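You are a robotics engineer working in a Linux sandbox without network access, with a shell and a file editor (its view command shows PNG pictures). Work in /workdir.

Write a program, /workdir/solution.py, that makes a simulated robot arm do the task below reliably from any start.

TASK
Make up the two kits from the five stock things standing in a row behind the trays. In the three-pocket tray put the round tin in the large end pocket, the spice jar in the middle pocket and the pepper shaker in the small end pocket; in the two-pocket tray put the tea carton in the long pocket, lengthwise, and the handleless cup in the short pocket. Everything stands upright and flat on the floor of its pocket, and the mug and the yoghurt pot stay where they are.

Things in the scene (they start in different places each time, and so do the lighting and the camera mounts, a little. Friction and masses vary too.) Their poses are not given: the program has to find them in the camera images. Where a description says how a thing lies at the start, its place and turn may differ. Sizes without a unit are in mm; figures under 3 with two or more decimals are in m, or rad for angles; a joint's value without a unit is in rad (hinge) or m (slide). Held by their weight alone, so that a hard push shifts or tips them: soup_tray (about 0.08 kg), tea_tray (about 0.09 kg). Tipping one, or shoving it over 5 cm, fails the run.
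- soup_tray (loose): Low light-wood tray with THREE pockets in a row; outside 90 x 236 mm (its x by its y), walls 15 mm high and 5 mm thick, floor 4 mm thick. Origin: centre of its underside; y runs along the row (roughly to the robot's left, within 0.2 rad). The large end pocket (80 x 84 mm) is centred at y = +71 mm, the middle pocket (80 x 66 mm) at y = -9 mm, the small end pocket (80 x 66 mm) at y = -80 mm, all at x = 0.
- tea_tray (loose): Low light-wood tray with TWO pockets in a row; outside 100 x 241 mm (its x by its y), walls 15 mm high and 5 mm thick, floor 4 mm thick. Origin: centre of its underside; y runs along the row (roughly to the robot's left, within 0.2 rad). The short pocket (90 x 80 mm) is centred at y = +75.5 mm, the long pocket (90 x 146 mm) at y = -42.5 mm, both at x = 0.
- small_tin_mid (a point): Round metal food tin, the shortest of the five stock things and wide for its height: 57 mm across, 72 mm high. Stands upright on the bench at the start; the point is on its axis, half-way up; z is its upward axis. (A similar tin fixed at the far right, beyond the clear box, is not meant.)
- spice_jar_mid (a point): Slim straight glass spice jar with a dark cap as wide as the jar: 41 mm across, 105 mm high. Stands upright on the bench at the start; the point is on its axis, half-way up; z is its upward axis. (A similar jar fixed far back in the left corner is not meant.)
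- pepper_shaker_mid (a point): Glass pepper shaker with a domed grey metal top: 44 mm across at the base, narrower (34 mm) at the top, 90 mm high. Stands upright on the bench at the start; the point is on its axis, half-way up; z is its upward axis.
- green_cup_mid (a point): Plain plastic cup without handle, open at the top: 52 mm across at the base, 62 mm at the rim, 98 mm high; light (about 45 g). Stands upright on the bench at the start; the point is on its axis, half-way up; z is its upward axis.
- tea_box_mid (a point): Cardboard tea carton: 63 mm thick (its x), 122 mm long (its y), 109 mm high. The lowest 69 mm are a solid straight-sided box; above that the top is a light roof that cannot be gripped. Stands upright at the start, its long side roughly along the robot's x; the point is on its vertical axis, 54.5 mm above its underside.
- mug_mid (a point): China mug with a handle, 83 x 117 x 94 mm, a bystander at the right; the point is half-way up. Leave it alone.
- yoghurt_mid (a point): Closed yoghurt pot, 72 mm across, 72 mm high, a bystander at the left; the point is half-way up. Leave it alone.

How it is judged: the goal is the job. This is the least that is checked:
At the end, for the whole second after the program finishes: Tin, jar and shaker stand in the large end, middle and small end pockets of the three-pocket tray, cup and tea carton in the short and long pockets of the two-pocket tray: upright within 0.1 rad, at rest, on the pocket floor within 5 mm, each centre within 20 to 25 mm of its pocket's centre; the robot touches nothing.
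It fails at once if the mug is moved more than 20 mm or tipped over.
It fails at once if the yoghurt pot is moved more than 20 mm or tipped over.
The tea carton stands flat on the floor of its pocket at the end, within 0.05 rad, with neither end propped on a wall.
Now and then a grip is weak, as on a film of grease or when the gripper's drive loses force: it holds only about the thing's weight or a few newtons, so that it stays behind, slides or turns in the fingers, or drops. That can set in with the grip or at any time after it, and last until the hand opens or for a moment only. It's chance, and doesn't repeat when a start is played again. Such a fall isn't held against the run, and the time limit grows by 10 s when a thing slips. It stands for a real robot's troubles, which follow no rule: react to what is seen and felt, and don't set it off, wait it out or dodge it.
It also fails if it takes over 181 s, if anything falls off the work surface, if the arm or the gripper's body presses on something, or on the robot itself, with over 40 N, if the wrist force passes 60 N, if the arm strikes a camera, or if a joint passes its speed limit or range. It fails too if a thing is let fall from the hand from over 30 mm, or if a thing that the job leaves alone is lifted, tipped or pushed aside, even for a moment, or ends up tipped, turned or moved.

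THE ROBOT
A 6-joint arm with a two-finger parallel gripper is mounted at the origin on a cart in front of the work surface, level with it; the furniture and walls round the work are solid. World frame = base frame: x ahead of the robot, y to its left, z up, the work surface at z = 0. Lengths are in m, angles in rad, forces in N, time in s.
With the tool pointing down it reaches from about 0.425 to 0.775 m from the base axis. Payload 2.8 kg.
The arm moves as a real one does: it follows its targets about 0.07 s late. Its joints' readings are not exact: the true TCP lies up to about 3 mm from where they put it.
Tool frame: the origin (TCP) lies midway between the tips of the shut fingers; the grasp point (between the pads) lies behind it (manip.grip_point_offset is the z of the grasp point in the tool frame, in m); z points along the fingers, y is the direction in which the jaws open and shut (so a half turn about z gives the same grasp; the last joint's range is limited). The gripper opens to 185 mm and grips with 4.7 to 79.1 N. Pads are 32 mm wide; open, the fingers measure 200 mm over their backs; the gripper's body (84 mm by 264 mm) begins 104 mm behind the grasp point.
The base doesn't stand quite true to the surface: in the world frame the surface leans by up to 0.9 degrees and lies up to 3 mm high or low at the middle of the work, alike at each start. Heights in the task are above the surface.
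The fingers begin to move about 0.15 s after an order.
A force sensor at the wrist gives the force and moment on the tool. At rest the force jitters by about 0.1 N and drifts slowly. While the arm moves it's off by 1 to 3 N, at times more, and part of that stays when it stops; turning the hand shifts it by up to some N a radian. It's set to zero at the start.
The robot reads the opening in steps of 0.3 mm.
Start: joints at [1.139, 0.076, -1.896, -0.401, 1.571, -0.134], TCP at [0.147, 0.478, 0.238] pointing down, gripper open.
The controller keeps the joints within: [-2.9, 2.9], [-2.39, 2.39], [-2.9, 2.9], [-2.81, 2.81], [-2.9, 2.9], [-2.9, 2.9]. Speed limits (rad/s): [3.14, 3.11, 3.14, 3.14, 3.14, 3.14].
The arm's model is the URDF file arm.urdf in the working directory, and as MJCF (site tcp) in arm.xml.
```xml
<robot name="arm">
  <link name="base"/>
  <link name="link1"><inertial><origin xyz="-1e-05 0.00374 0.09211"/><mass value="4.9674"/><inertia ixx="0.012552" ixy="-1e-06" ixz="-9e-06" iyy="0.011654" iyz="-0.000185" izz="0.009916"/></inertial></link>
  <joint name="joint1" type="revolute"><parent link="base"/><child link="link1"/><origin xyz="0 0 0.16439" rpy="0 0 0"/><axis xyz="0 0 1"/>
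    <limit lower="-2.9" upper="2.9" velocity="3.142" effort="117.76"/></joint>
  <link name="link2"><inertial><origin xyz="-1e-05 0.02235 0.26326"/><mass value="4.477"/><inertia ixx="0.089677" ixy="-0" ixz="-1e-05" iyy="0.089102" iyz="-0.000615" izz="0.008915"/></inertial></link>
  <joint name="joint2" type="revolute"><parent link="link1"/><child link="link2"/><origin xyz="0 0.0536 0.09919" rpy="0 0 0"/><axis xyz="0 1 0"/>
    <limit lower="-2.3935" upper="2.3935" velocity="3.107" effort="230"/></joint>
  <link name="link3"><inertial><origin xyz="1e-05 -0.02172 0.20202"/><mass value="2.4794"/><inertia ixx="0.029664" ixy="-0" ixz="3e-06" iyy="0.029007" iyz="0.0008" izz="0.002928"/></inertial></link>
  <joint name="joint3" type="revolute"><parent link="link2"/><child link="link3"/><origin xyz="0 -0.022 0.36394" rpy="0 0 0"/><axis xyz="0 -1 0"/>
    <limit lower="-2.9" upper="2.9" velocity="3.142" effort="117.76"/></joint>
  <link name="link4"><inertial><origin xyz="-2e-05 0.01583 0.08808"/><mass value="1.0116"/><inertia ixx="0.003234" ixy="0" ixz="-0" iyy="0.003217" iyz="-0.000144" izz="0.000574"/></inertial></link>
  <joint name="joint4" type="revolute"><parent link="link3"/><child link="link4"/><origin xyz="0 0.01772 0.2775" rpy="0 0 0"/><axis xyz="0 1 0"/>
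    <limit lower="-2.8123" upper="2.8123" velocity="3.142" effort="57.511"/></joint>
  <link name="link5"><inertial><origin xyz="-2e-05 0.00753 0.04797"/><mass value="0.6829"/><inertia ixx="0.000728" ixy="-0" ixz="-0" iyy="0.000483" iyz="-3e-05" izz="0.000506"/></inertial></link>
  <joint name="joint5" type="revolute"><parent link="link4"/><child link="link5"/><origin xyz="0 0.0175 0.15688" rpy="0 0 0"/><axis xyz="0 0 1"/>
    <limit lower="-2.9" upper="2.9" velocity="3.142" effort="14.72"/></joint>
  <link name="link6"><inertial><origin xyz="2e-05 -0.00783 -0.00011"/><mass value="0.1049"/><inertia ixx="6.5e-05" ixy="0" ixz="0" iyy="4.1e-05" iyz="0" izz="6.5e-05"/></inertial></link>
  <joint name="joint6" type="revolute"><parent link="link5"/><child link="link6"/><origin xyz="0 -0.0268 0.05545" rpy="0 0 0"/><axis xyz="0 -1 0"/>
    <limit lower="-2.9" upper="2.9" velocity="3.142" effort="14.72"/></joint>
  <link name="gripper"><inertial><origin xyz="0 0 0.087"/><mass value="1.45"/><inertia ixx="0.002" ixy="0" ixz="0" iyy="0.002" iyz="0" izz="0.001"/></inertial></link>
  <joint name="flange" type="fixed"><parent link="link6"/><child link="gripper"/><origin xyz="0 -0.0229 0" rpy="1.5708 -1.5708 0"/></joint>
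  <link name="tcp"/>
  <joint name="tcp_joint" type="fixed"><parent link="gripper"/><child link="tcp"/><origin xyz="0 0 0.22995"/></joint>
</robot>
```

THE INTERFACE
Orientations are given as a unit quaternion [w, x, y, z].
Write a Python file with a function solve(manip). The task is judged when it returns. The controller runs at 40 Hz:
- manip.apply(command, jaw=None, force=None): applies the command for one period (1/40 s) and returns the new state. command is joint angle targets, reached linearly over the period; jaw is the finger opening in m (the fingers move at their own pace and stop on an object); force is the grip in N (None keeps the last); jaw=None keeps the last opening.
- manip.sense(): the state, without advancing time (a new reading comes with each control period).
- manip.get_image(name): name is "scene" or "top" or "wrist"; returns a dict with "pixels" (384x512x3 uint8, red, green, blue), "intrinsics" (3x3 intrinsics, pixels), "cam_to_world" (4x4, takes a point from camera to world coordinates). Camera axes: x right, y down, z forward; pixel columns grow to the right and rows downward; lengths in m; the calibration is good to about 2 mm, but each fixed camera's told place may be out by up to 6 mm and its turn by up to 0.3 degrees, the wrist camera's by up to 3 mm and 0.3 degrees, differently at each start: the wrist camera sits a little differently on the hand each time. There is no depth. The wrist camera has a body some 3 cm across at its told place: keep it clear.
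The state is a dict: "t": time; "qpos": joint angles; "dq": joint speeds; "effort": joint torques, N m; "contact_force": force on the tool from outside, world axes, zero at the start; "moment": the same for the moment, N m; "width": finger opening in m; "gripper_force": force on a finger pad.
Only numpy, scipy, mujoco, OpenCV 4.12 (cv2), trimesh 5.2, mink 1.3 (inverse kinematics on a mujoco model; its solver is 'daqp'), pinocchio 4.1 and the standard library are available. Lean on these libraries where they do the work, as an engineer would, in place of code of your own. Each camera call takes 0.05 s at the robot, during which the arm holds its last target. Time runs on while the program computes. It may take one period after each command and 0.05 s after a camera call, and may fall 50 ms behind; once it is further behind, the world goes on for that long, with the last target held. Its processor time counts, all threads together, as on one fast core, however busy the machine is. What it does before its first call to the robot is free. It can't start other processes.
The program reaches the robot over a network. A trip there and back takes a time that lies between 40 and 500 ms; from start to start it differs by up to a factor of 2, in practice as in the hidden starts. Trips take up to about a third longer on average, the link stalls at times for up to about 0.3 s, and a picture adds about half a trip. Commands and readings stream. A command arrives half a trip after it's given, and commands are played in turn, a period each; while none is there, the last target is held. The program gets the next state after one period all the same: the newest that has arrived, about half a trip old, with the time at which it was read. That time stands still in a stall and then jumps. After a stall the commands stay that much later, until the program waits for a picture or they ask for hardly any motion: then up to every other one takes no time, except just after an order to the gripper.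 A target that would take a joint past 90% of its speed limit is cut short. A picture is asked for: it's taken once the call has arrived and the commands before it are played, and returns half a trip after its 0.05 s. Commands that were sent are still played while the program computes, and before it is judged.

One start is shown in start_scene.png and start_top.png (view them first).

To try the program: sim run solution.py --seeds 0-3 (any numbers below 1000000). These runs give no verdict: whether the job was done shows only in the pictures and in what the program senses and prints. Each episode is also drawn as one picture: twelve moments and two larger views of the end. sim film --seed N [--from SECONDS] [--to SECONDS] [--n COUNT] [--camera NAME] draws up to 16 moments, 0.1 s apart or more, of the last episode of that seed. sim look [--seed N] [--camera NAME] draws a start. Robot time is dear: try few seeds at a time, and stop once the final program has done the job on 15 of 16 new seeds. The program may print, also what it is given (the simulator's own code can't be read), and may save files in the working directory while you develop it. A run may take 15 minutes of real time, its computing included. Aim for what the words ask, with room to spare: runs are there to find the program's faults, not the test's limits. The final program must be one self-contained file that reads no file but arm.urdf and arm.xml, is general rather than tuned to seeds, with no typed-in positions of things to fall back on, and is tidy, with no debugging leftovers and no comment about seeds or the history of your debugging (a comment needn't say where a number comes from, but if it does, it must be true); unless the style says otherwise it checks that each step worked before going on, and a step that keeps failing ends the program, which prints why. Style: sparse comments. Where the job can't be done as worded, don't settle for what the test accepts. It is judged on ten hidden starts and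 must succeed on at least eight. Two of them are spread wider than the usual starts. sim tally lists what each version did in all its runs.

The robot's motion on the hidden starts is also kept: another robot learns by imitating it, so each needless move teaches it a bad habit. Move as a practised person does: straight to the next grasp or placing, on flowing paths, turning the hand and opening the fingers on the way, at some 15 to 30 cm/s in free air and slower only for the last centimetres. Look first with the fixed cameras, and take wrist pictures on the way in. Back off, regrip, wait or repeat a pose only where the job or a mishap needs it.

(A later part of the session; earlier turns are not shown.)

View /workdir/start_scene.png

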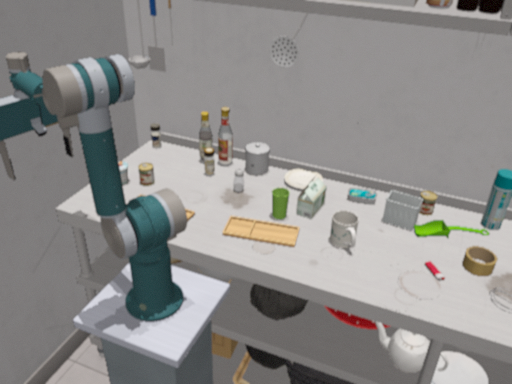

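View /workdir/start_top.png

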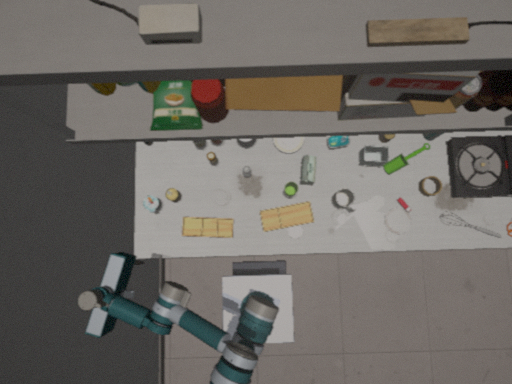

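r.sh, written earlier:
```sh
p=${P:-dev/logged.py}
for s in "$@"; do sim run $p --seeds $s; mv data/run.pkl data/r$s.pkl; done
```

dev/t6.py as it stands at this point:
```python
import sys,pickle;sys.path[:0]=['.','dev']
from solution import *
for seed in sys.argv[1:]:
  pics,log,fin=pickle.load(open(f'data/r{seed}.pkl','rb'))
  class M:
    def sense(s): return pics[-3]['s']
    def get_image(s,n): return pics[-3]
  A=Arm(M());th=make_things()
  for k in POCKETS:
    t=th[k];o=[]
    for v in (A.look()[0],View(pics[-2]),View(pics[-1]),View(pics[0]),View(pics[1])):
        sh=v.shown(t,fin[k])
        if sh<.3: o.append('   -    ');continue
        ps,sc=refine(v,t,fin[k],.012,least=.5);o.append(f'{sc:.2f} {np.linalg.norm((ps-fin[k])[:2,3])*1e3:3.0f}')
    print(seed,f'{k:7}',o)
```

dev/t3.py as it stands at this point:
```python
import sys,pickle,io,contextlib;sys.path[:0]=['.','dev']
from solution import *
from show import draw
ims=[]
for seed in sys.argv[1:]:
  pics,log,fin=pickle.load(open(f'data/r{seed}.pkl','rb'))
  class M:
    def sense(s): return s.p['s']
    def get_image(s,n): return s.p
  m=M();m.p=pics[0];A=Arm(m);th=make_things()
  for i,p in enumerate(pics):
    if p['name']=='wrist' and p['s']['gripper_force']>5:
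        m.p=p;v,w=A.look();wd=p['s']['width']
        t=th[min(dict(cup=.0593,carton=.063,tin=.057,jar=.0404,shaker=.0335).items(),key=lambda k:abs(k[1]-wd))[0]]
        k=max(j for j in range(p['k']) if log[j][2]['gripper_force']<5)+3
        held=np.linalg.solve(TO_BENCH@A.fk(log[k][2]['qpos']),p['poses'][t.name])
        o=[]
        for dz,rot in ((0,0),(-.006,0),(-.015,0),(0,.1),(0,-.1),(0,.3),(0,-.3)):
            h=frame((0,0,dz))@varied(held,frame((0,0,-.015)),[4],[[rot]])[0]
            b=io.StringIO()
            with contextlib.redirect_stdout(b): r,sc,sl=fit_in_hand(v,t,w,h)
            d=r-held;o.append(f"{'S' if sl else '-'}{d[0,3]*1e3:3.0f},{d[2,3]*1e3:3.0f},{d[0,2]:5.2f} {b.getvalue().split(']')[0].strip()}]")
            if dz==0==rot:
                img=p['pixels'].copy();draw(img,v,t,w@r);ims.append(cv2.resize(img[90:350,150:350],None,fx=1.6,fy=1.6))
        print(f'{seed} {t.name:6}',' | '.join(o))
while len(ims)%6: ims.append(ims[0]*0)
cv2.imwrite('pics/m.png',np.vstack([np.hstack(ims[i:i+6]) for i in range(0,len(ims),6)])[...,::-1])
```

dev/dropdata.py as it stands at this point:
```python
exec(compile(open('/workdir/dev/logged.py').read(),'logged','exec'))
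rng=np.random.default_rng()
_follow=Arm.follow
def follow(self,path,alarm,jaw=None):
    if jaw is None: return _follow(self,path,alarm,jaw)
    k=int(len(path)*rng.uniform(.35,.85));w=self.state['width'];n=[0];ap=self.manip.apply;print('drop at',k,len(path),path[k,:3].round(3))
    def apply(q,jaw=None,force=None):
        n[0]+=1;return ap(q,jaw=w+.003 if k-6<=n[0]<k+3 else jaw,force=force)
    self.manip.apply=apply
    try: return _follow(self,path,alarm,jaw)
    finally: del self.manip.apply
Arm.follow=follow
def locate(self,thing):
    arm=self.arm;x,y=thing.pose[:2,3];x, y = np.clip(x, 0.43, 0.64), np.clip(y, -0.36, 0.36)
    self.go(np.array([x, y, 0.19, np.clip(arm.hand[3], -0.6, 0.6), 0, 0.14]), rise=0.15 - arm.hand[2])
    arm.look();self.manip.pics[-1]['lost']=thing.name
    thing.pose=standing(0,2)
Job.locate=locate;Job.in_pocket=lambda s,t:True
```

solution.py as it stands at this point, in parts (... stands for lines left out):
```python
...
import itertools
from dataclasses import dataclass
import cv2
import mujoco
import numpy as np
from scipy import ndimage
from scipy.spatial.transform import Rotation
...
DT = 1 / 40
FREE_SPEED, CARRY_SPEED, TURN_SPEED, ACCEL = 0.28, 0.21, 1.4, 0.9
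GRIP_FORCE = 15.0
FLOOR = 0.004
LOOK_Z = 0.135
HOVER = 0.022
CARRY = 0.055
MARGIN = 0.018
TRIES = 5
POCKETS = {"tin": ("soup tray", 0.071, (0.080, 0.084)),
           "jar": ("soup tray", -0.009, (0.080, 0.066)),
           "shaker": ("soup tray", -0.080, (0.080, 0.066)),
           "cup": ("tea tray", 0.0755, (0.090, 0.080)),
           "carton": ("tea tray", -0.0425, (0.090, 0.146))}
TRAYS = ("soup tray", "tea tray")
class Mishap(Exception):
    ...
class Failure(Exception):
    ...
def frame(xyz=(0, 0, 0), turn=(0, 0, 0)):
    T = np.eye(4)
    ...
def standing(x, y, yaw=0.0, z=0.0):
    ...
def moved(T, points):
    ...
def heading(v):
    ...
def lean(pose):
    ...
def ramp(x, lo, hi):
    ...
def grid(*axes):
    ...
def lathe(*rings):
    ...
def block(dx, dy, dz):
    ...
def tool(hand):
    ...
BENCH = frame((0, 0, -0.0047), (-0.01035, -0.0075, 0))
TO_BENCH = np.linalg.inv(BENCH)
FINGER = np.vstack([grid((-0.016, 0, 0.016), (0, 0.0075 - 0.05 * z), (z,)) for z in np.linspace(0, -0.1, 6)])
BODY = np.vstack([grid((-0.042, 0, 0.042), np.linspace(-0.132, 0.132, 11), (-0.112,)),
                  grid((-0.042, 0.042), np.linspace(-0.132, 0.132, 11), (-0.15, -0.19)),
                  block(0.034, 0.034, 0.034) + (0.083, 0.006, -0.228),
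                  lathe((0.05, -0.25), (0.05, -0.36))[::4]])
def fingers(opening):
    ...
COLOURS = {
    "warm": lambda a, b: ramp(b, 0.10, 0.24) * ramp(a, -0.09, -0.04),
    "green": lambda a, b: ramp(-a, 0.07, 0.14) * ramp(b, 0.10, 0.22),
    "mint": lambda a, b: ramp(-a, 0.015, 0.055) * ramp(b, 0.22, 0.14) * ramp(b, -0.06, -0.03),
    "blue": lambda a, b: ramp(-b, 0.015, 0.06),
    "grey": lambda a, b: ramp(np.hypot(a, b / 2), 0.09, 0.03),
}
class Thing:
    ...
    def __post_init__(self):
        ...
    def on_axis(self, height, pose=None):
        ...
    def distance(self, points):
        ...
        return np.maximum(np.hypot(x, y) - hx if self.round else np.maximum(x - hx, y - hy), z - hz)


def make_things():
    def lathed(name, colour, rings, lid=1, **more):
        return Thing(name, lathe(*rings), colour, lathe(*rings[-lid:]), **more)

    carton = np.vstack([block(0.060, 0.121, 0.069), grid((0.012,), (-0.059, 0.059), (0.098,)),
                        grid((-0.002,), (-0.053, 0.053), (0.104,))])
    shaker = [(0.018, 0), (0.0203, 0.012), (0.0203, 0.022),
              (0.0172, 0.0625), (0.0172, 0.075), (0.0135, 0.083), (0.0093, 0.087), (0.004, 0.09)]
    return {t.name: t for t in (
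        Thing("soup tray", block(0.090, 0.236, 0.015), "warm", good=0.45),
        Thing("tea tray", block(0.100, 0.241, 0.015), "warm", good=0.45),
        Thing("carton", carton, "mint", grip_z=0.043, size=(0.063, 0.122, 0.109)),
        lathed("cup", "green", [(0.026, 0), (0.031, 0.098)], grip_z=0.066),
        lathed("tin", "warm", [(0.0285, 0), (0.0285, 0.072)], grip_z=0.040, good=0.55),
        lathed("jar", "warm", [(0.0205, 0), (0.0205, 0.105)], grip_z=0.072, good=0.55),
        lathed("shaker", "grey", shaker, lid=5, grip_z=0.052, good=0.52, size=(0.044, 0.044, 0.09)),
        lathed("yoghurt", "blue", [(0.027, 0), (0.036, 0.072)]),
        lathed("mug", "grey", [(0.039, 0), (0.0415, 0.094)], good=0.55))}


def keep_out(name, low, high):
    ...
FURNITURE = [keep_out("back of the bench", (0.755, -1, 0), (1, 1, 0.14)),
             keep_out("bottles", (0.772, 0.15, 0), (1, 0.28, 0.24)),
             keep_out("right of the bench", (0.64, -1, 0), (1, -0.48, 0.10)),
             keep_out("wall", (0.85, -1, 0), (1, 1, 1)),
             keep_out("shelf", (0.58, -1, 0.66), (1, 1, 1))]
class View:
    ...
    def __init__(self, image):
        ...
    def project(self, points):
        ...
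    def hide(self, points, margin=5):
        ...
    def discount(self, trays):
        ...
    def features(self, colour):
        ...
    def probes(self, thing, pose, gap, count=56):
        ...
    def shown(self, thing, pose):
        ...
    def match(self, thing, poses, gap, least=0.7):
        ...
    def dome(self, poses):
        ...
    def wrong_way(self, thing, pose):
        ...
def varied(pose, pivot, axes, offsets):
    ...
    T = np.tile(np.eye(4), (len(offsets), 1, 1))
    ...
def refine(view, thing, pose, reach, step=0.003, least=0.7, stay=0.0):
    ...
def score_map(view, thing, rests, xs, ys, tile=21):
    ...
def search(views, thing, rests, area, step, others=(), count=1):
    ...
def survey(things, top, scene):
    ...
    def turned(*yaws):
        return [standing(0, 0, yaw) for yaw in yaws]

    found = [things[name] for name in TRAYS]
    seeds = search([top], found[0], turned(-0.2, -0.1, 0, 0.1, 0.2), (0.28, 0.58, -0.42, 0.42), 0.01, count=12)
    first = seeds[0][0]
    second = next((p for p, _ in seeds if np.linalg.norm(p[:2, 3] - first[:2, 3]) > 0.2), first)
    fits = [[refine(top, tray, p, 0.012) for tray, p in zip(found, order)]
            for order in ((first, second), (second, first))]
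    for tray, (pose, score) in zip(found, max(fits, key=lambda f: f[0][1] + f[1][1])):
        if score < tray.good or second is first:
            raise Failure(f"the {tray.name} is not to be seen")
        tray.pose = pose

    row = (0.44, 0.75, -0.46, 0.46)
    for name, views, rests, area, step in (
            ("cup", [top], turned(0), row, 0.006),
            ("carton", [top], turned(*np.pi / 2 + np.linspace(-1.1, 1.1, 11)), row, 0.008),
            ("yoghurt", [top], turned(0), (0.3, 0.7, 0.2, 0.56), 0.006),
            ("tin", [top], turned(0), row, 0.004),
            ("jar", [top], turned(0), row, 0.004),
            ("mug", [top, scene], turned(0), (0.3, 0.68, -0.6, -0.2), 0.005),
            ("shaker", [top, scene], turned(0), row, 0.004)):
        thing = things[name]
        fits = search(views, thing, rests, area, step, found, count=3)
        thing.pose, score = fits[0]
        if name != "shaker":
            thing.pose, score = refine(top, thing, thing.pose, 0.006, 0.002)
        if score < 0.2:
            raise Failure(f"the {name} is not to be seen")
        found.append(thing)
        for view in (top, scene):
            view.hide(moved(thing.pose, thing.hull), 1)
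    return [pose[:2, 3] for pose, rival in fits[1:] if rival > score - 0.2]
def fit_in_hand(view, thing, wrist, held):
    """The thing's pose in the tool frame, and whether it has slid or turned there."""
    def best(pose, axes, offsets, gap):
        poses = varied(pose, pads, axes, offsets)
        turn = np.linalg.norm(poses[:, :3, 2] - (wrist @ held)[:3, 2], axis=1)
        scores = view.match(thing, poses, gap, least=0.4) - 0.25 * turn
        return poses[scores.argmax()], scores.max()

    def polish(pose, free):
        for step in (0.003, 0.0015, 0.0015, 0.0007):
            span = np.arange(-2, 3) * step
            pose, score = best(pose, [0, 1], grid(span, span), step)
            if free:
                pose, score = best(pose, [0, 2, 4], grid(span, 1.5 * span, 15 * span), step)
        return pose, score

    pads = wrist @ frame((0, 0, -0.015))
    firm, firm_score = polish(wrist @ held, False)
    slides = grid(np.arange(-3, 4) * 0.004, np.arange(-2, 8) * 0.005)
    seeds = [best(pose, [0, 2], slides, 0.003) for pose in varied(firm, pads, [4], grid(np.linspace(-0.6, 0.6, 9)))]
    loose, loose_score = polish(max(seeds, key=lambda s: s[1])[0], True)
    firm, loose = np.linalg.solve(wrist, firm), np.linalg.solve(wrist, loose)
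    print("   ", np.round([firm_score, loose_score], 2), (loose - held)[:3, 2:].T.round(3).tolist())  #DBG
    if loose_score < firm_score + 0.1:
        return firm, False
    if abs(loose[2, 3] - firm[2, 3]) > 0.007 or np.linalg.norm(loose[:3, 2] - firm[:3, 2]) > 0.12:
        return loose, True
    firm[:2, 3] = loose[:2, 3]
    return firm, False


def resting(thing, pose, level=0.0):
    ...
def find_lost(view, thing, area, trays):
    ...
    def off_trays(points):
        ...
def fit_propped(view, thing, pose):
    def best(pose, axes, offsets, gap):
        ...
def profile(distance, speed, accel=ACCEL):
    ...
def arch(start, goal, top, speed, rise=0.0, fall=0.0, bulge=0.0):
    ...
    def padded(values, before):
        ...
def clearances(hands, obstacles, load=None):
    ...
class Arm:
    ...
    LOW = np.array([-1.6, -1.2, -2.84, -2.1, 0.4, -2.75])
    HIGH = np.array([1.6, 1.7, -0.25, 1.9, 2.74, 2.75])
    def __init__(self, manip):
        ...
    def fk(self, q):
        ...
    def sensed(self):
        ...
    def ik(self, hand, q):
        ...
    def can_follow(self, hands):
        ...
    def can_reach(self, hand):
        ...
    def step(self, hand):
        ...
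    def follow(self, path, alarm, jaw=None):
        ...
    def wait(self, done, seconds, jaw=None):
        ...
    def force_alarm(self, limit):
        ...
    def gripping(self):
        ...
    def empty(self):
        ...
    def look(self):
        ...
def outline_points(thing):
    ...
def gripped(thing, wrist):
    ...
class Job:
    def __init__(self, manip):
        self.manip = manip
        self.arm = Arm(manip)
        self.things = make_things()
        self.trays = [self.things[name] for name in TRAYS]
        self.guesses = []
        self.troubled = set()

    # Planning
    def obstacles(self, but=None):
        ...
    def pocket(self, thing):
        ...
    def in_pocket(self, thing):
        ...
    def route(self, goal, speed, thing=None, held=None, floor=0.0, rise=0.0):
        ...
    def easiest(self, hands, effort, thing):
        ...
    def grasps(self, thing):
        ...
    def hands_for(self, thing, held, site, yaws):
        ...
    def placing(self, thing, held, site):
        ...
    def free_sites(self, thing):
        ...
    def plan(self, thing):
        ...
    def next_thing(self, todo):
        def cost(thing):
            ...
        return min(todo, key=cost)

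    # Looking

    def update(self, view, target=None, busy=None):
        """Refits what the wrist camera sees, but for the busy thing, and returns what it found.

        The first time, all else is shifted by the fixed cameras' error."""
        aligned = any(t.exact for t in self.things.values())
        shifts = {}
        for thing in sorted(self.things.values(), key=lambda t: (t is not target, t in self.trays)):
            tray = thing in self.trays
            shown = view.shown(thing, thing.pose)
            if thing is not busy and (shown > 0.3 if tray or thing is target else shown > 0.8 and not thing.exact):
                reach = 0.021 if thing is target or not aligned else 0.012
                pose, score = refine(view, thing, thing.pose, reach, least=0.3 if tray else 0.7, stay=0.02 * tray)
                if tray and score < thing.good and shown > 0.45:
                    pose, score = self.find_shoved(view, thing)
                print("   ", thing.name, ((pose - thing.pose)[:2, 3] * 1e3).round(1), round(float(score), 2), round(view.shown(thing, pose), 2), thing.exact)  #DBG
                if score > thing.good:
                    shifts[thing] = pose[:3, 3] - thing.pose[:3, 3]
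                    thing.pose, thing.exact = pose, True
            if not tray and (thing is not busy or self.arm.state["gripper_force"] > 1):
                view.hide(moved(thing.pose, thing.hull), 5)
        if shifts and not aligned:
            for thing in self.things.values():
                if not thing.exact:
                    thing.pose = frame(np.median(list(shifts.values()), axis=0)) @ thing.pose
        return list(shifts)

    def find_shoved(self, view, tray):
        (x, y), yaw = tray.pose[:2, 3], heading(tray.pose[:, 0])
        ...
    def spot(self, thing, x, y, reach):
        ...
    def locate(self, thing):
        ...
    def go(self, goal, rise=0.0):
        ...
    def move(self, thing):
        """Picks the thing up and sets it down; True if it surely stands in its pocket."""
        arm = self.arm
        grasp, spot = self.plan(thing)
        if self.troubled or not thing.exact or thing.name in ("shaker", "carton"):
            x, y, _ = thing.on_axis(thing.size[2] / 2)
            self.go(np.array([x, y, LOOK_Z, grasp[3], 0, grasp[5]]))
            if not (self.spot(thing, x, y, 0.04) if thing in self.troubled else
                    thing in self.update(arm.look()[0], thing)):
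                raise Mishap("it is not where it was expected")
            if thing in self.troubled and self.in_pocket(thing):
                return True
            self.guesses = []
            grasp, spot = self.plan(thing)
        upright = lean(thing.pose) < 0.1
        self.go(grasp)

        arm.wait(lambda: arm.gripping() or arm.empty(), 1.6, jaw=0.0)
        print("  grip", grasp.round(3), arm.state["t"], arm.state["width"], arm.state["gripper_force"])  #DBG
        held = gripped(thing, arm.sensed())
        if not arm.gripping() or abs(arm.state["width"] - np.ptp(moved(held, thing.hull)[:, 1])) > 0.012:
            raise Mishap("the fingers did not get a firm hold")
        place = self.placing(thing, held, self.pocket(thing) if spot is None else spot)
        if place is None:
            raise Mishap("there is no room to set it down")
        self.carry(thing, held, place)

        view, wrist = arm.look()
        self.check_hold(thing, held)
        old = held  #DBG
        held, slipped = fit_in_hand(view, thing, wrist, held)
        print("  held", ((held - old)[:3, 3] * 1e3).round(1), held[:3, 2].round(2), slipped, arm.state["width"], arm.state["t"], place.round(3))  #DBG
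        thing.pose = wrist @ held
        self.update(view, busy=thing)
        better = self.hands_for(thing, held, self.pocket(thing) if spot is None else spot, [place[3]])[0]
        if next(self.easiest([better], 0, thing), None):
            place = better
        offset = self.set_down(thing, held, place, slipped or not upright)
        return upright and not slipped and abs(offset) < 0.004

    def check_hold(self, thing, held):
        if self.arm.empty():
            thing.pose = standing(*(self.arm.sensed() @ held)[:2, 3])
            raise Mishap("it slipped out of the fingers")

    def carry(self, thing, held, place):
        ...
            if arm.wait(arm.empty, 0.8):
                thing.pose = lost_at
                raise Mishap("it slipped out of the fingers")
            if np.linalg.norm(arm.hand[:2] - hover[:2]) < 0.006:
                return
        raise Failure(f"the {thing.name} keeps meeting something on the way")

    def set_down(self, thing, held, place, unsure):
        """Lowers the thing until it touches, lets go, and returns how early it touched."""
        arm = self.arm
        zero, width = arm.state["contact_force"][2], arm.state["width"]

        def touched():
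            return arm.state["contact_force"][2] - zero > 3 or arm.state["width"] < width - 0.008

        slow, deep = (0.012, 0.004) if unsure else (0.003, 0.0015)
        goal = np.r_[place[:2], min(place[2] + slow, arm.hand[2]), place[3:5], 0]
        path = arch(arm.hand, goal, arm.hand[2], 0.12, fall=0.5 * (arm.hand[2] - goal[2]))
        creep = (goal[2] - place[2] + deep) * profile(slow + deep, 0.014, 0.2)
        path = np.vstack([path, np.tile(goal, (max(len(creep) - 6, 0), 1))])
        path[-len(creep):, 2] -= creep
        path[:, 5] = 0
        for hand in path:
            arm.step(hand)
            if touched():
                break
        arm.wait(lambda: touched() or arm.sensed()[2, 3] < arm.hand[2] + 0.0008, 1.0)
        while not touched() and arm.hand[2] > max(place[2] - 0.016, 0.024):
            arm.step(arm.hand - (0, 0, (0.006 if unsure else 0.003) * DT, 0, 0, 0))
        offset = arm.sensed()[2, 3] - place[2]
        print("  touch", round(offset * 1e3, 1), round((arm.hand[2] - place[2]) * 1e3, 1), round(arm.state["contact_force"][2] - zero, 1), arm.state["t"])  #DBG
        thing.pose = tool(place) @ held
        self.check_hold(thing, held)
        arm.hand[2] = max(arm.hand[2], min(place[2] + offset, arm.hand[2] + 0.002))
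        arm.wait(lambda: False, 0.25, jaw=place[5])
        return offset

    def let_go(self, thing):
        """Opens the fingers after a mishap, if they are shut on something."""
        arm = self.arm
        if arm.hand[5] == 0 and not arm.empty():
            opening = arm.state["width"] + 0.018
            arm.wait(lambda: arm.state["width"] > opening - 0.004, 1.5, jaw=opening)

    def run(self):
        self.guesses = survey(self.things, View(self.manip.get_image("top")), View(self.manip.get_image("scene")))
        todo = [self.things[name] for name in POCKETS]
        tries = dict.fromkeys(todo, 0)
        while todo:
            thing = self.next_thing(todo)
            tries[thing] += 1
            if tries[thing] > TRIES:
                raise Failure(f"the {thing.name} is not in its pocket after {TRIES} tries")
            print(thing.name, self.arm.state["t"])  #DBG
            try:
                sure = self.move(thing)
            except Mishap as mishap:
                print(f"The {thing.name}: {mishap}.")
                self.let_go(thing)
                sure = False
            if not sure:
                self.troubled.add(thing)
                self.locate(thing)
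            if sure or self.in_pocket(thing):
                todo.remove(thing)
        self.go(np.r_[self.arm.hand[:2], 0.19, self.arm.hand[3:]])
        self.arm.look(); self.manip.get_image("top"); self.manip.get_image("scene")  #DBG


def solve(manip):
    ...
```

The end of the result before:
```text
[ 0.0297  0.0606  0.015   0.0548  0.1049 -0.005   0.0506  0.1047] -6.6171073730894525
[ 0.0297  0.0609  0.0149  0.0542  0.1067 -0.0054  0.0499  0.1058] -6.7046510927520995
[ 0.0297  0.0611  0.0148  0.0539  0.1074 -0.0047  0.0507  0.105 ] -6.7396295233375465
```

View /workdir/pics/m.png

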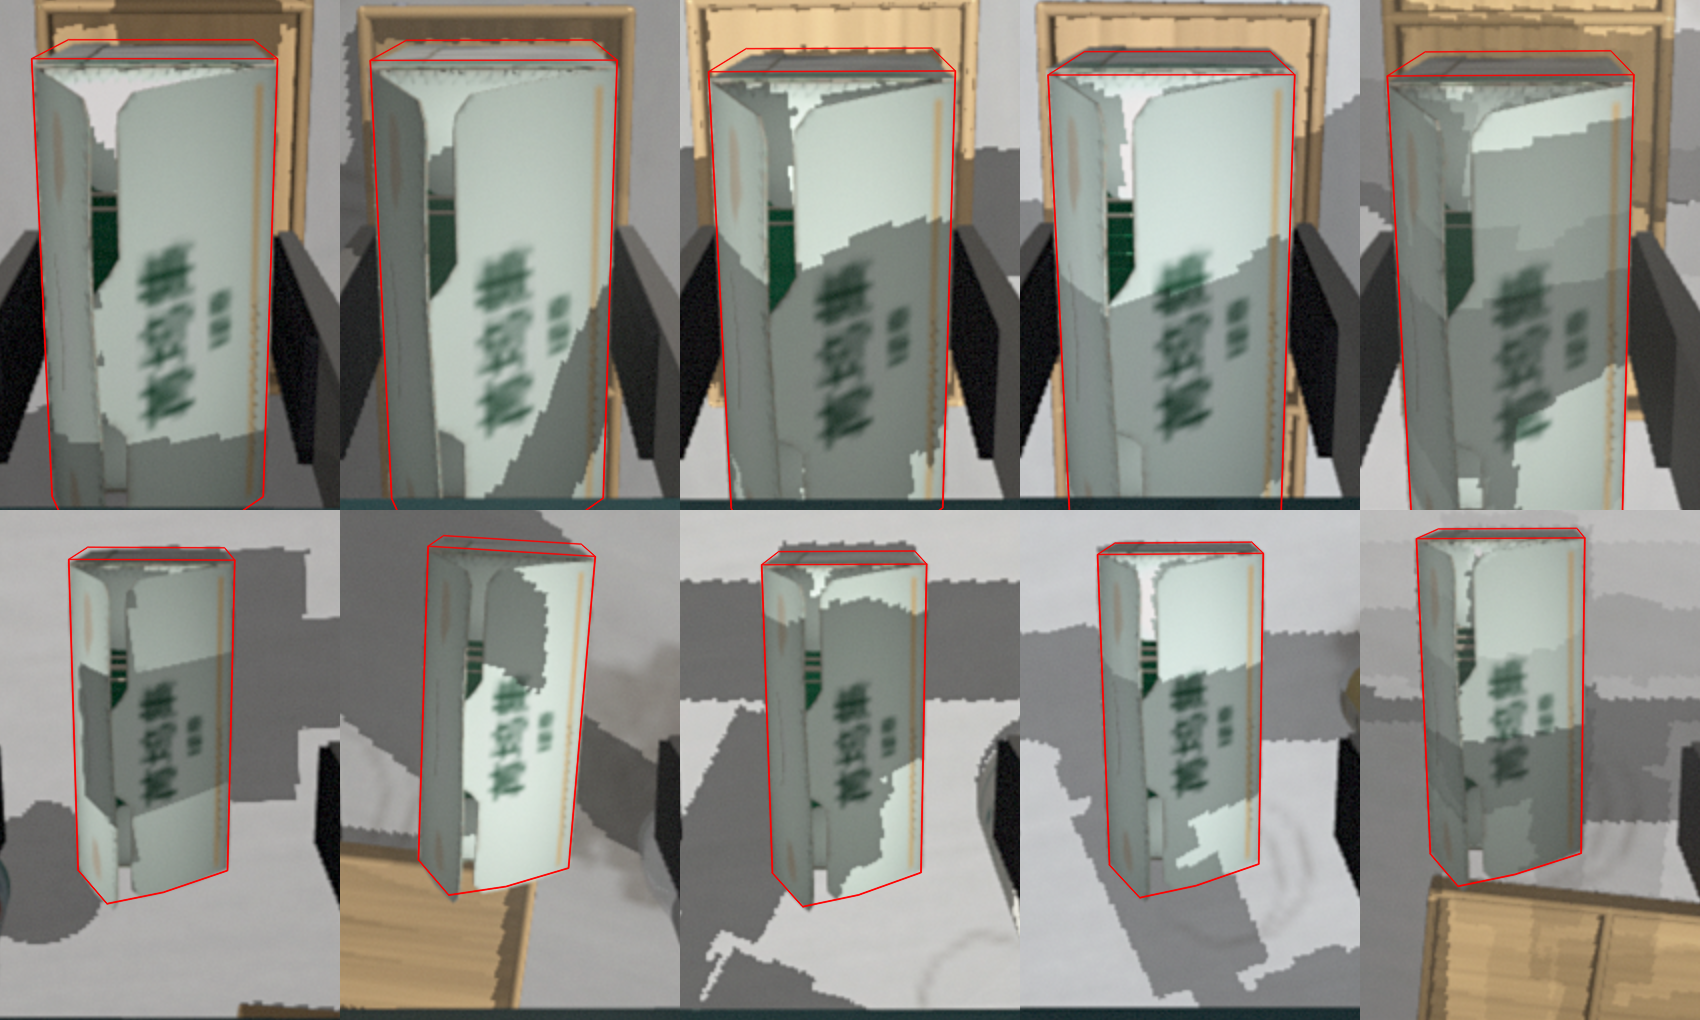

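```bash
cd /workdir; export OMP_NUM_THREADS=1; python - <<'E'
s=open('solution.py').read()
def rep(a,b):
    global s
    assert s.count(a)==1,(s.count(a),a)
    s=s.replace(a,b)
a=s.index('    carton = np.vstack');b=s.index('    shaker = [')
s=s[:a]+'''    roof = np.vstack([grid((-0.03, 0.03), (-0.061, 0.061), (0.069,)), grid((0.015,), (-0.054, 0.054), (0.108,)),
                      grid((-0.005,), (-0.051, 0.051), (0.105,))])
'''+s[b:]
rep('''Thing("carton", carton, "mint", grip_z''','''Thing("carton", np.vstack([block(0.06, 0.12, 0), roof]), "mint", roof, grip_z''')
rep('''        turn = np.linalg.norm(poses[:, :3, 2] - (wrist @ held)[:3, 2], axis=1)
        scores = view.match(thing, poses, gap, least=0.4) - 0.25 * turn
''','''        inside = np.linalg.inv(wrist) @ poses
        turn = np.linalg.norm(inside[:, :3, 2] - held[:3, 2], axis=1)
        shift = np.linalg.norm(moved(inside, pinch)[:, 0, :2], axis=1)
        scores = view.match(thing, poses, gap, least=0.4) - 0.25 * turn - 0.1 * (shift / 0.008) ** 2
''')
rep('''    pads = wrist @ frame((0, 0, -0.015))
''','''    pads = wrist @ frame((0, 0, -0.015))
    pinch = moved(np.linalg.inv(wrist @ held), pads[None, :3, 3])
''')
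rep('''            if thing is not busy and (shown > 0.3 if tray or thing is target else shown > 0.8 and not thing.exact):
                reach = 0.021 if thing is target or not aligned else 0.012
                pose, score = refine(view, thing, thing.pose, reach, least=0.3 if tray else 0.7, stay=0.02 * tray)''',
'''            if thing is not busy and (shown > 0.3 if tray or thing is target else shown > 0.65 and not thing.exact):
                reach = 0.021 if thing is target or not aligned else 0.015
                pose, score = refine(view, thing, thing.pose, reach, least=0.3 if tray else 0.7, stay=0.02 * tray)''')
rep('''                    shifts[thing] = pose[:3, 3] - thing.pose[:3, 3]
''','''                    found.append(thing)
                    if not thing.exact and thing.colour != "grey":
                        shifts.append((pose[:3, 3], pose[:3, 3] - thing.pose[:3, 3]))
''')
rep('''        if shifts and not aligned:
            for thing in self.things.values():
                if not thing.exact:
                    thing.pose = frame(np.median(list(shifts.values()), axis=0)) @ thing.pose
        return list(shifts)
''','''        for thing in self.things.values():
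            if shifts and not thing.exact:
                places, errors = np.swapaxes(shifts, 0, 1)
                near = np.exp(-((places - thing.pose[:3, 3]) ** 2).sum(1) / 0.25 ** 2)
                thing.pose = frame(near @ errors / (near.sum() + 0.3 * aligned)) @ thing.pose
        return found
''')
rep("        shifts = {}\n","        found, shifts = [], []\n")
rep("any(t.exact for t in self.things.values())",'any(t.exact and t.colour != "grey" for t in self.things.values())')
rep("The first time, all else is shifted by the fixed cameras' error.","Things it hasn't seen yet are shifted by the fixed cameras' error near them.")
# set-down
a=s.index('        better = self.hands_for');b=s.index('    def check_hold')
s=s[:a]+'''        better = self.hands_for(thing, held, self.pocket(thing) if spot is None else spot, [place[3]])[0]
        unsure = slipped or not upright
        lowest = min(place[2], better[2]) - (0.008 if not upright else 0)
        if next(self.easiest([better], 0, thing), None):
            place = better
        touch = self.set_down(thing, held, place, lowest, unsure)
        return not unsure and abs(touch - place[2]) < 0.004

'''+s[b:]
a=s.index('    def set_down');b=s.index('    def let_go')
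s=s[:a]+'''    def set_down(self, thing, held, place, lowest, unsure):
        """Lowers the thing until it touches, at the latest just under `lowest`, and lets go.

        Returns the hand's height at the touch, or infinity if none was felt."""
        arm = self.arm
        zero, width = arm.state["contact_force"][2], arm.state["width"]

        def touched():
            return arm.state["contact_force"][2] - zero > 3 or arm.state["width"] < width - 0.008

        goal = np.r_[place[:2], min(place[2] + (0.010 if unsure else 0.003), arm.hand[2]), place[3:5], 0]
        path = arch(arm.hand, goal, arm.hand[2], 0.12, fall=0.5 * (arm.hand[2] - goal[2]))
        depth = goal[2] - lowest + 0.0017
        creep = depth * profile(depth, 0.014, 0.2)
        path = np.vstack([path, np.tile(goal, (max(len(creep) - 6, 0), 1))])
        path[-len(creep):, 2] -= creep
        path[:, 5] = 0
        for hand in path:
            arm.step(hand)
            if touched():
                break
        arm.wait(lambda: touched() or arm.sensed()[2, 3] < arm.hand[2] + 0.0004, 0.9)
        touch = arm.sensed()[2, 3] if touched() else np.inf
        print("  touch", round((touch - place[2]) * 1e3, 1), round((arm.hand[2] - place[2]) * 1e3, 1), round(arm.state["contact_force"][2] - zero, 1), arm.state["t"])  #DBG
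        thing.pose = tool(place) @ held
        self.check_hold(thing, held)
        arm.wait(lambda: False, 0.25, jaw=place[5])
        return touch

'''+s[b:]
open('solution.py','w').write(s)
s=open('dev/t6.py').read()
s=s.replace("        sh=v.shown","        for n in TRAYS: th[n].pose=refine(v,th[n],fin[n],.012,least=.3,stay=.02)[0] if v.shown(th[n],fin[n])>.3 else fin[n]\n        if k in('tin','jar'): v.discount([th[n] for n in TRAYS])\n        sh=v.shown")
open('dev/t6.py','w').write(s)
s=open('dev/t3.py').read()
s=s.replace("held=np.linalg.solve(TO_BENCH@A.fk(log[k][2]['qpos']),p['poses'][t.name])","""t.pose=p['poses'][t.name]
        if t.name=='carton': m.p=pics[i-1];t.pose=refine(A.look()[0],t,t.pose,.009)[0]
        held=gripped(t,TO_BENCH@A.fk(log[k][2]['qpos']))""").replace("r,sc,sl=","r,sl=").replace("(-.006,0),","(-.01,0),").replace("(-.015,0)","(-.02,0)").replace("(0,.1),(0,-.1),(0,.3),(0,-.3)","(0,.2),(0,-.2)")
open('dev/t3.py','w').write(s)
E
python dev/t6.py 3 12 16 | grep -E 'tin|jar|carton'; python dev/t3.py 2 20 3 12 16 | sort -k2
```

```text
3 tin     ['   -    ', '0.42   6', '0.76   4', '0.14  23', '0.10  16']
3 jar     ['   -    ', '0.45   4', '0.77   4', '0.12  14', '0.07  19']
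3 carton  ['0.65   4', '0.49   8', '0.27  17', '0.08  15', '0.05  15']
12 tin     ['0.83   3', '0.61  12', '0.76   6', '0.12  18', '0.10  19']
12 jar     ['0.42   2', '0.79  16', '0.81   3', '0.12  21', '0.37  20']
12 carton  ['   -    ', '0.51   3', '0.13  13', '0.09  19', '0.07  13']
16 tin     ['   -    ', '0.48   5', '0.84   3', '0.14  23', '0.10  15']
16 jar     ['   -    ', '0.71   4', '0.78   7', '0.12  12', '0.13  24']
16 carton  ['0.63   7', '0.57   7', '0.39  15', '0.10  17', '0.08  19']
20 carton -  1,  0, 0.00 [0.69 0.6] | S -5, -1, 0.08 [0.45 0.73] | S -5,  0, 0.07 [0.4  0.73] | S -5, -0, 0.08 [0.4  0.69] | - -5, -0, 0.20 [0.6  0.71]
16 carton -  1, -0, 0.00 [0.57 0.45] | S -6,  0, 0.10 [0.41 0.62] | S -5, -2, 0.08 [0.33 0.58] | S -6, -1, 0.10 [0.3 0.6] | --12, -1, 0.20 [0.58 0.65]
12 carton -  3,  0,-0.00 [0.64 0.73] | S -3,  1, 0.08 [0.46 0.72] | -  4,-20,-0.00 [0.4  0.49] | S -3, -2, 0.08 [0.34 0.69] | S -2, -0, 0.07 [0.61 0.72]
3 carton - -0, -0,-0.00 [0.66 0.69] | S -7, -2, 0.09 [0.46 0.7] | S -7,  0, 0.09 [0.34 0.68] | - 16, -1,-0.20 [0.39 0.45] | - -7, -1, 0.20 [0.6  0.71]
2 carton - -5, -0,-0.00 [0.56 0.7] | S -5,  0, 0.07 [0.45 0.7] | S -4,  1, 0.06 [0.45 0.71] | S -4,  2, 0.06 [0.36 0.69] | --12, -0, 0.20 [0.57 0.69]
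3 cup    - -2,  0, 0.00 [0.66 0.78] | S -2,  0, 0.02 [0.33 0.75] | S -2, -0, 0.02 [0.33 0.75] | S -2,  1, 0.02 [0.36 0.71] | S -2,  0, 0.02 [0.57 0.71]
20 cup    - -2,  0,-0.00 [0.69 0.8] | S -3,  2, 0.01 [0.44 0.8] | S -1, -3, 0.02 [0.35 0.74] | S -2,  0, 0.01 [0.41 0.74] | S -2, -2, 0.03 [0.55 0.73]
12 cup    - -3, -0, 0.00 [0.64 0.81] | S -3,  2, 0.01 [0.37 0.82] | S -3,  1, 0.01 [0.35 0.81] | S -3,  1, 0.02 [0.4  0.76] | S -3,  1, 0.02 [0.54 0.78]
2 cup    - -3, -0, 0.00 [0.65 0.77] | S -3,  0, 0.02 [0.35 0.76] | S -4,  3, 0.01 [0.33 0.78] | S -3, -0, 0.03 [0.41 0.72] | S -3,  2, 0.02 [0.58 0.74]
16 cup    - -5,  0, 0.00 [0.62 0.76] | S -5,  1, 0.02 [0.45 0.77] | S -5,  1, 0.02 [0.31 0.74] | S -5,  2, 0.02 [0.39 0.7] | S -5,  0, 0.03 [0.52 0.73]
16 jar    -  0, -0, 0.00 [0.8  0.86] | S -2,  5, 0.00 [0.54 0.86] | S -2,  5, 0.00 [0.4  0.87] | S-17, -8, 0.23 [0.48 0.76] | --19, -2, 0.20 [0.77 0.79]
3 jar    - -1,  0,-0.00 [0.84 0.9] | S -1,  2,-0.00 [0.6  0.87] | S -1, -2, 0.03 [0.37 0.83] | S -2,  5,-0.00 [0.51 0.85] | S-25,-11, 0.30 [0.78 0.92]
20 jar    - -1, -0, 0.00 [0.82 0.87] | S -2,  2, 0.00 [0.56 0.87] | S -2,  2, 0.00 [0.5  0.85] | S -3,  2, 0.01 [0.5  0.81] | S-25,-12, 0.30 [0.71 0.88]
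2 jar    - -2,  0,-0.00 [0.84 0.88] | S -4,  3, 0.01 [0.52 0.88] | S -3,  3,-0.00 [0.48 0.88] | S -3,  1, 0.01 [0.49 0.82] | S-26,-11, 0.30 [0.72 0.88]
12 jar    S -2,  7, 0.00 [0.73 0.87] | S -2,  5, 0.01 [0.44 0.87] | S -3,  8, 0.00 [0.39 0.85] | S-26, -7, 0.30 [0.48 0.78] | --18, -2, 0.20 [0.81 0.9]
3 shaker - -0,  0, 0.00 [0.86 0.87] | S  1,  2,-0.02 [0.49 0.87] | S  0,  2,-0.02 [0.41 0.87] | S -0,  4,-0.03 [0.44 0.84] | S-24, -6, 0.35 [0.61 0.8]
20 shaker - -1,  0,-0.00 [0.69 0.69] | S -0, -2, 0.01 [0.52 0.68] | S  1, -4, 0.01 [0.41 0.67] | S -0, -2, 0.01 [0.31 0.63] | S  0, -3, 0.02 [0.46 0.64]
12 shaker - -2,  0, 0.00 [0.89 0.91] | S -2, -1, 0.01 [0.53 0.9] | S -3, -3, 0.03 [0.48 0.89] | S -2, -1, 0.01 [0.5  0.86] | S -3, -1, 0.03 [0.68 0.86]
16 shaker - -4,  0,-0.00 [0.61 0.91] | S -3, -0, 0.06 [0.4  0.92] | S -3,  0, 0.06 [0.39 0.92] | S -3,  0, 0.05 [0.49 0.87] | S -3, -3, 0.07 [0.66 0.89]
2 shaker - -5,  0,-0.00 [0.6  0.92] | S -5, -2, 0.07 [0.42 0.91] | S -5, -5, 0.08 [0.43 0.9] | S -5, -2, 0.07 [0.48 0.86] | S -5, -3, 0.07 [0.66 0.9]
16 tin    -  0,  0,-0.00 [0.87 0.88] | S -0, -1, 0.01 [0.6  0.88] | S  0, -1, 0.00 [0.48 0.88] | S  0, -2, 0.01 [0.52 0.83] | --12, -1, 0.20 [0.83 0.83]
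2 tin    - -1,  0, 0.00 [0.86 0.88] | S -3,  1, 0.02 [0.53 0.87] | S -2,  0, 0.01 [0.39 0.88] | S -2, -0, 0.02 [0.49 0.82] | --12, -1, 0.20 [0.87 0.85]
12 tin    - -1,  0, 0.00 [0.88 0.88] | S -0, -1, 0.00 [0.55 0.88] | S -0,  0, 0.00 [0.46 0.88] | S -1, -0, 0.01 [0.51 0.83] | S -0, -3, 0.03 [0.72 0.84]
3 tin    - -1,  0,-0.00 [0.83 0.89] | S -1, -2, 0.02 [0.58 0.88] | S -2, -3, 0.03 [0.46 0.89] | S -2, -3, 0.04 [0.51 0.84] | --12, -1, 0.20 [0.8  0.88]
20 tin    - -1, -0, 0.00 [0.8  0.86] | S -3, -3, 0.07 [0.57 0.86] | S -2, -2, 0.04 [0.45 0.86] | S -1, -4, 0.04 [0.49 0.81] | --12, -1, 0.20 [0.88 0.85]
```

```bash
cd /workdir; export OMP_NUM_THREADS=1; python - <<'E'
s=open('solution.py').read()
def rep(a,b):
    global s
    assert s.count(a)==1,(s.count(a),a)
    s=s.replace(a,b)
rep("block(0.06, 0.12, 0)","block(0.06, 0.115, 0)")
rep("> 0.007 or np","> 0.008 or np")
a=s.index('    def run(self)');b=s.index('def solve')
s=s[:a]+'''    def unconfirmed(self):
        """Withdraws the hand and returns the things that no camera shows in their pockets."""
        arm = self.arm
        if arm.hand[2] < 0.18:
            self.go(np.r_[arm.hand[:2], 0.19, arm.hand[3], 0, arm.hand[5]])
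        left = [self.things[name] for name in POCKETS]
        for camera in ("wrist", "top", "scene"):
            view = arm.look()[0] if camera == "wrist" else View(self.manip.get_image(camera))
            for thing in sorted(left, key=lambda t: t.colour == "warm"):
                if thing.colour == "warm" and not view.searching:
                    view.discount(self.trays)
                if view.shown(thing, thing.pose) > 0.5:
                    pose, score = refine(view, thing, thing.pose, 0.009, least=0.6)
                    print("    check", camera, thing.name, round(float(score), 2), ((pose - thing.pose)[:2, 3] * 1e3).round(1))  #DBG
                    near = np.linalg.norm(pose[:2, 3] - thing.pose[:2, 3]) < (0.01 if view.close else 0.016)
                    if near and score > (thing.good if view.close else 0.75 * thing.good + 0.05):
                        left.remove(thing)
            if not left:
                break
        return left

    def stow(self, todo):
        while todo:
            thing = self.next_thing(todo)
            self.tries[thing.name] += 1
            if self.tries[thing.name] > TRIES:
                raise Failure(f"the {thing.name} is not in its pocket after {TRIES} tries")
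            print(thing.name, self.arm.state["t"])  #DBG
            try:
                sure = self.move(thing)
            except Mishap as mishap:
                print(f"The {thing.name}: {mishap}.")
                self.let_go()
                sure = False
            if sure or self.inspect(thing):
                todo.remove(thing)

    def inspect(self, thing):
        self.troubled.add(thing)
        self.locate(thing)
        return self.in_pocket(thing)

    def run(self):
        self.guesses = survey(self.things, View(self.manip.get_image("top")), View(self.manip.get_image("scene")))
        todo = [self.things[name] for name in POCKETS]
        while todo:
            self.stow(todo)
            todo = [thing for thing in self.unconfirmed() if not self.inspect(thing)]


'''+s[b:]
rep("def let_go(self, thing)","def let_go(self)")
rep("        self.troubled = set()\n","        self.troubled = set()\n        self.tries = dict.fromkeys(POCKETS, 0)\n")
open('solution.py','w').write(s)
E
python dev/t3.py 2 20 3 12 16 | grep carton
cat > dev/drop.py <<'E'
exec(compile(open('/workdir/dev/logged.py').read(),'logged','exec'))
rng=np.random.default_rng()
_follow=Arm.follow;_carry=Job.carry;WHO=open('/workdir/dev/who.txt').read().split();NOW=[None]
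def carry(self,thing,held,place):
    NOW[0]=thing.name in WHO
    if NOW[0]: WHO.remove(thing.name)
    return _carry(self,thing,held,place)
Job.carry=carry
def follow(self,path,alarm,jaw=None):
    if jaw is None or not NOW[0]: return _follow(self,path,alarm,jaw)
    NOW[0]=False
    k=int(len(path)*rng.uniform(.25,.9));w=self.state['width'];n=[0];ap=self.manip.apply;print('DROP at',k,len(path),path[k,:3].round(3))
    def apply(q,jaw=None,force=None):
        n[0]+=1;return ap(q,jaw=w+.005 if k-6<=n[0]<k+3 else jaw,force=force)
    self.manip.apply=apply
    try: return _follow(self,path,alarm,jaw)
    finally: del self.manip.apply
Arm.follow=follow
E
echo tin jar shaker cup carton > dev/who.txt; P=dev/drop.py sh dev/r.sh 7 | grep -v 'tray \['
```

```text
2 carton - -3, -0,-0.00 [0.6  0.75] | S -6, -1, 0.08 [0.45 0.7] | S -3,  2, 0.03 [0.5  0.76] | S -3,  3, 0.03 [0.38 0.7] | --12, -0, 0.20 [0.57 0.69]
20 carton - -1, -0, 0.00 [0.71 0.54] | - -1,-10, 0.00 [0.5  0.57] | S -1, -0, 0.02 [0.44 0.82] | S -2, -1, 0.04 [0.42 0.75] | S -1,  0, 0.03 [0.59 0.77]
3 carton - -4,  0,-0.00 [0.66 0.78] | S -3,  1, 0.05 [0.43 0.78] | S -4,  0, 0.06 [0.4  0.77] | S -5, 10, 0.05 [0.36 0.54] | S -4,  0, 0.06 [0.64 0.76]
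12 carton - -1,  0,-0.00 [0.68 0.74] | S -1,  0, 0.04 [0.5  0.77] | S -1,  1, 0.04 [0.48 0.78] | S -1,  1, 0.04 [0.34 0.72] | - -9, -1, 0.20 [0.61 0.75]
16 carton - -4,  0, 0.00 [0.56 0.55] | S -4,  3, 0.07 [0.37 0.66] | S -4, -0, 0.07 [0.35 0.7] | S -3,  2, 0.06 [0.31 0.64] | S -3,  1, 0.05 [0.56 0.7]
seed 7: ran (101.96 s, 16.52 s of it while the program computed)
  peaks (forces smoothed over 0.04 s; joint_speed as a share of its limit): {'wrist_N': 52.97, 'joint_speed': 0.7}
  printed:
    cup 0.0
        cup [-1.1  3.4] 0.76 1.0 False
        shaker [4.1 3. ] 0.82 0.8 False
      grip [0.56  0.343 0.066 0.023 0.    0.092] 4.9917 0.059311 15.064771806792123
    DROP at 47 62 [0.459 0.237 0.116]
        [0.1  0.49] [[0.105, -0.0, 0.006], [-0.005, -0.002, 0.028]]
      held [-4.6 -2.2 27.8] [ 0.11 -0.   -0.99] True 0.060347000000000005 6.8083 [ 0.433  0.209  0.07   0.023 -0.001  0.08 ]
      touch -5.6 -14.5 5.6 7.8083
        lost [(0.77, [0.443, 0.217, 0.055], [-0.2, -0.25, 0.95]), (0.57, [0.437, 0.207, 0.053], [0.0, 0.0, 1.0]), (0.35, [0.44, 0.218, 0.035], [-0.96, -0.27, 0.0])]
    cup 9.35
        lost [(0.7, [0.444, 0.215, 0.055], [-0.22, -0.25, 0.94]), (0.43, [0.437, 0.208, 0.053], [0.0, 0.0, 1.0]), (0.42, [0.435, 0.209, 0.031], [-0.81, -0.58, 0.05])]
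      grip [0.44  0.211 0.071 0.869 0.    0.092] 12.875 0.058793000000000005 15.32897347719206
        [0.75 0.77] [[-0.02, 0.0, 0.007], [-0.0, 0.0, 0.001]]
      held [-0.7  0.  -0. ] [-0.33  0.   -0.94] False 0.058793000000000005 14.5083 [0.434 0.207 0.07  0.869 0.341 0.08 ]
      touch -1.9 -5.6 8.9 15.9917
        lost [(0.82, [0.437, 0.209, 0.05], [0.01, 0.02, 1.0]), (0.73, [0.439, 0.21, 0.053], [0.0, 0.0, 1.0]), (0.38, [0.434, 0.18, 0.04], [0.05, 0.95, 0.32])]
    tin 17.7917
        tin [-0.4 -3. ] 0.89 1.0 False
        carton [ 0.4 -1.5] 0.46 0.73 False
        jar [-0.4 -3.8] 0.86 1.0 False
      grip [ 0.531 -0.16   0.04   0.05   0.     0.087] 21.9833 0.05698 14.997820258140564
    DROP at 40 58 [ 0.421 -0.153  0.095]
    The tin: it slipped out of the fingers.
        lost [(0.87, [0.485, -0.153, 0.029], [1.0, -0.03, 0.0]), (0.69, [0.485, -0.153, 0.029], [-1.0, 0.03, 0.0]), (0.52, [0.418, -0.152, 0.029], [1.0, -0.03, 0.0])]
    tin 25.0833
        lost [(0.86, [0.485, -0.153, 0.029], [1.0, -0.03, 0.0]), (0.65, [0.485, -0.153, 0.029], [-1.0, 0.03, 0.0]), (0.58, [0.484, -0.151, 0.036], [0.0, 0.0, 1.0])]
      grip [ 0.488 -0.153  0.026 -0.028  0.3    0.093] 28.375 0.05698 15.007785111665726
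        [0.88 0.88] [[0.0, -0.0, 0.0], [0.001, 0.001, 0.001]]
      held [ 0.7  0.7 -0. ] [ 0.96 -0.   -0.29] False 0.05698 31.075 [ 0.501 -0.158  0.039  0.972 -1.272  0.075]
        yoghurt [-19.1 -20.2] 0.15 0.58 False
      touch -1.2 -4.2 10.6 32.4917
        lost [(0.94, [0.502, -0.162, 0.036], [0.0, 0.0, 1.0]), (0.36, [0.489, -0.169, 0.029], [0.94, 0.33, 0.0]), (0.29, [0.509, -0.167, 0.029], [-1.0, 0.03, 0.0])]
    tin 35.0917
        lost [(0.93, [0.502, -0.161, 0.036], [0.0, 0.0, 1.0]), (0.33, [0.489, -0.164, 0.029], [0.96, -0.26, 0.0]), (0.33, [0.505, -0.163, 0.029], [-0.99, 0.16, 0.0])]
      grip [ 0.502 -0.161  0.04   0.05   0.     0.087] 38.4417 0.05698 15.001801997423172
        [0.88 0.89] [[0.021, 0.0, 0.0], [-0.002, -0.001, 0.0]]
      held [-0.7 -0.7 -0. ] [-0.  0. -1.] False 0.05698 40.075 [ 0.358 -0.152  0.044  0.05   0.     0.075]
      touch -0.1 -1.7 3.6 41.025
    jar 41.275
        jar [-0.4  0. ] 0.79 1.0 True
      grip [ 0.604 -0.21   0.072  0.05   0.     0.071] 44.6917 0.040404 15.001015216112137
    DROP at 43 74 [ 0.476 -0.221  0.131]
    The jar: it slipped out of the fingers.
        lost [(0.74, [0.417, -0.218, 0.021], [-0.99, 0.16, 0.0]), (0.71, [0.418, -0.218, 0.02], [-0.99, 0.16, 0.01]), (0.61, [0.449, -0.228, 0.052], [0.0, 0.0, 1.0])]
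    carton 47.9333
        carton [1.1 0.8] 0.66 1.0 True
      grip [ 0.634 -0.059  0.043 -0.689  0.     0.093] 51.7417 0.062937 14.975638836622238
    DROP at 54 72 [0.49  0.057 0.099]
    The carton: it slipped out of the fingers.
        lost [(0.58, [0.446, 0.054, 0.068], [0.16, -0.06, 0.99]), (0.56, [0.445, 0.053, 0.065], [0.16, 0.02, 0.99]), (0.56, [0.444, 0.052, 0.058], [0.0, 0.0, 1.0])]
    carton 55.5417
        lost [(0.65, [0.445, 0.056, 0.058], [0.0, 0.0, 1.0]), (0.6, [0.445, 0.056, 0.058], [0.0, 0.0, 1.0]), (0.6, [0.446, 0.054, 0.06], [-0.06, 0.08, 1.0])]
      grip [ 0.445  0.056  0.047 -1.186  0.     0.093] 61.9 0.063196 14.96484400704503
        [0.5  0.64] [[0.057, -0.0, 0.002], [-0.002, 0.001, -0.009]]
      held [-2.3  0.7 -9.1] [ 0.06 -0.   -1.  ] True 0.062937 64.85 [ 0.439  0.091  0.047 -1.505  0.     0.081]
      touch 11.7 7.9 7.0 65.525
        lost [(0.68, [0.439, 0.083, 0.059], [0.03, 0.0, 1.0]), (0.67, [0.44, 0.084, 0.061], [0.04, -0.02, 1.0]), (0.64, [0.44, 0.083, 0.058], [0.0, 0.0, 1.0])]
    shaker 67.65
        shaker [-2.2  1.9] 0.73 1.0 True
      grip [ 0.674  0.181  0.052 -0.05   0.     0.074] 73.8417 0.034188 14.58807533415893
    DROP at 73 138 [ 0.515 -0.055  0.132]
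    The shaker: it slipped out of the fingers.
        lost [(0.59, [0.46, -0.139, 0.02], [-0.5, -0.87, 0.0]), (0.52, [0.445, -0.161, 0.045], [0.0, 0.0, 1.0]), (0.38, [0.464, -0.134, 0.02], [0.58, 0.81, 0.0])]
    shaker 77.3583
        lost [(0.56, [0.46, -0.143, 0.02], [-0.52, -0.85, 0.0]), (0.48, [0.461, -0.146, 0.045], [0.0, 0.0, 1.0]), (0.36, [0.462, -0.141, 0.02], [0.48, 0.88, 0.0])]
      grip [ 0.458 -0.145  0.013  1.023 -0.3    0.062] 81.2 0.038332 15.126988920386566
        [0.37 0.59] [[-0.003, -0.0, 0.01], [-0.002, 0.0, 0.012]]
      held [-2.4  0.  12.3] [-0.96 -0.   -0.29] True 0.038073 84.6333 [ 0.351 -0.296  0.052 -1.977  1.271  0.062]
      touch 10.4 6.9 4.3 85.3333
        lost [(0.49, [0.297, -0.192, 0.02], [0.14, 0.99, 0.0]), (0.45, [0.297, -0.192, 0.02], [0.03, -1.0, 0.0]), (0.44, [0.299, -0.196, 0.03], [0.05, 0.99, -0.11])]
        lost [(0.33, [0.427, -0.075, 0.02], [-0.71, -0.71, 0.0]), (0.29, [0.426, -0.075, 0.019], [-0.66, -0.74, -0.09]), (0.28, [0.503, 0.03, 0.02], [-0.07, 1.0, 0.0])]
        lost [(0.88, [0.343, -0.315, 0.049], [0.0, 0.0, 1.0]), (0.82, [0.341, -0.314, 0.047], [0.05, -0.02, 1.0]), (0.73, [0.322, -0.293, 0.024], [-0.66, 0.75, 0.0])]
    jar 92.775
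    The jar: there is no room to move it.
        lost [(0.59, [0.446, -0.207, 0.031], [-0.97, 0.11, 0.21]), (0.57, [0.446, -0.204, 0.021], [-0.99, 0.16, 0.0]), (0.46, [0.431, -0.211, 0.056], [-0.09, -0.2, 0.98])]
    jar 94.7083
        lost [(0.7, [0.418, -0.202, 0.021], [-1.0, 0.08, 0.0]), (0.61, [0.419, -0.203, 0.033], [-0.96, 0.07, -0.28]), (0.53, [0.44, -0.204, 0.052], [0.0, 0.0, 1.0])]
    The jar: there is no room to move it.
        lost [(0.69, [0.421, -0.203, 0.021], [-1.0, 0.09, 0.0]), (0.65, [0.421, -0.203, 0.021], [-1.0, 0.08, 0.02]), (0.61, [0.453, -0.203, 0.052], [0.0, 0.0, 1.0])]
    jar 97.7083
    The jar: there is no room to move it.
        lost [(0.66, [0.421, -0.203, 0.022], [-0.99, 0.1, 0.05]), (0.65, [0.42, -0.203, 0.021], [-1.0, 0.09, 0.0]), (0.61, [0.453, -0.203, 0.052], [0.0, 0.0, 1.0])]
    jar 98.8917
    The jar: there is no room to move it.
        lost [(0.7, [0.421, -0.203, 0.021], [-1.0, 0.08, 0.0]), (0.68, [0.42, -0.203, 0.021], [-1.0, 0.08, 0.03]), (0.6, [0.452, -0.204, 0.052], [0.0, 0.0, 1.0])]
    Stopped: the jar is not in its pocket after 5 tries.
seed 7 drawn, picture: /workdir/pics/film_40_7.png
1 run
```

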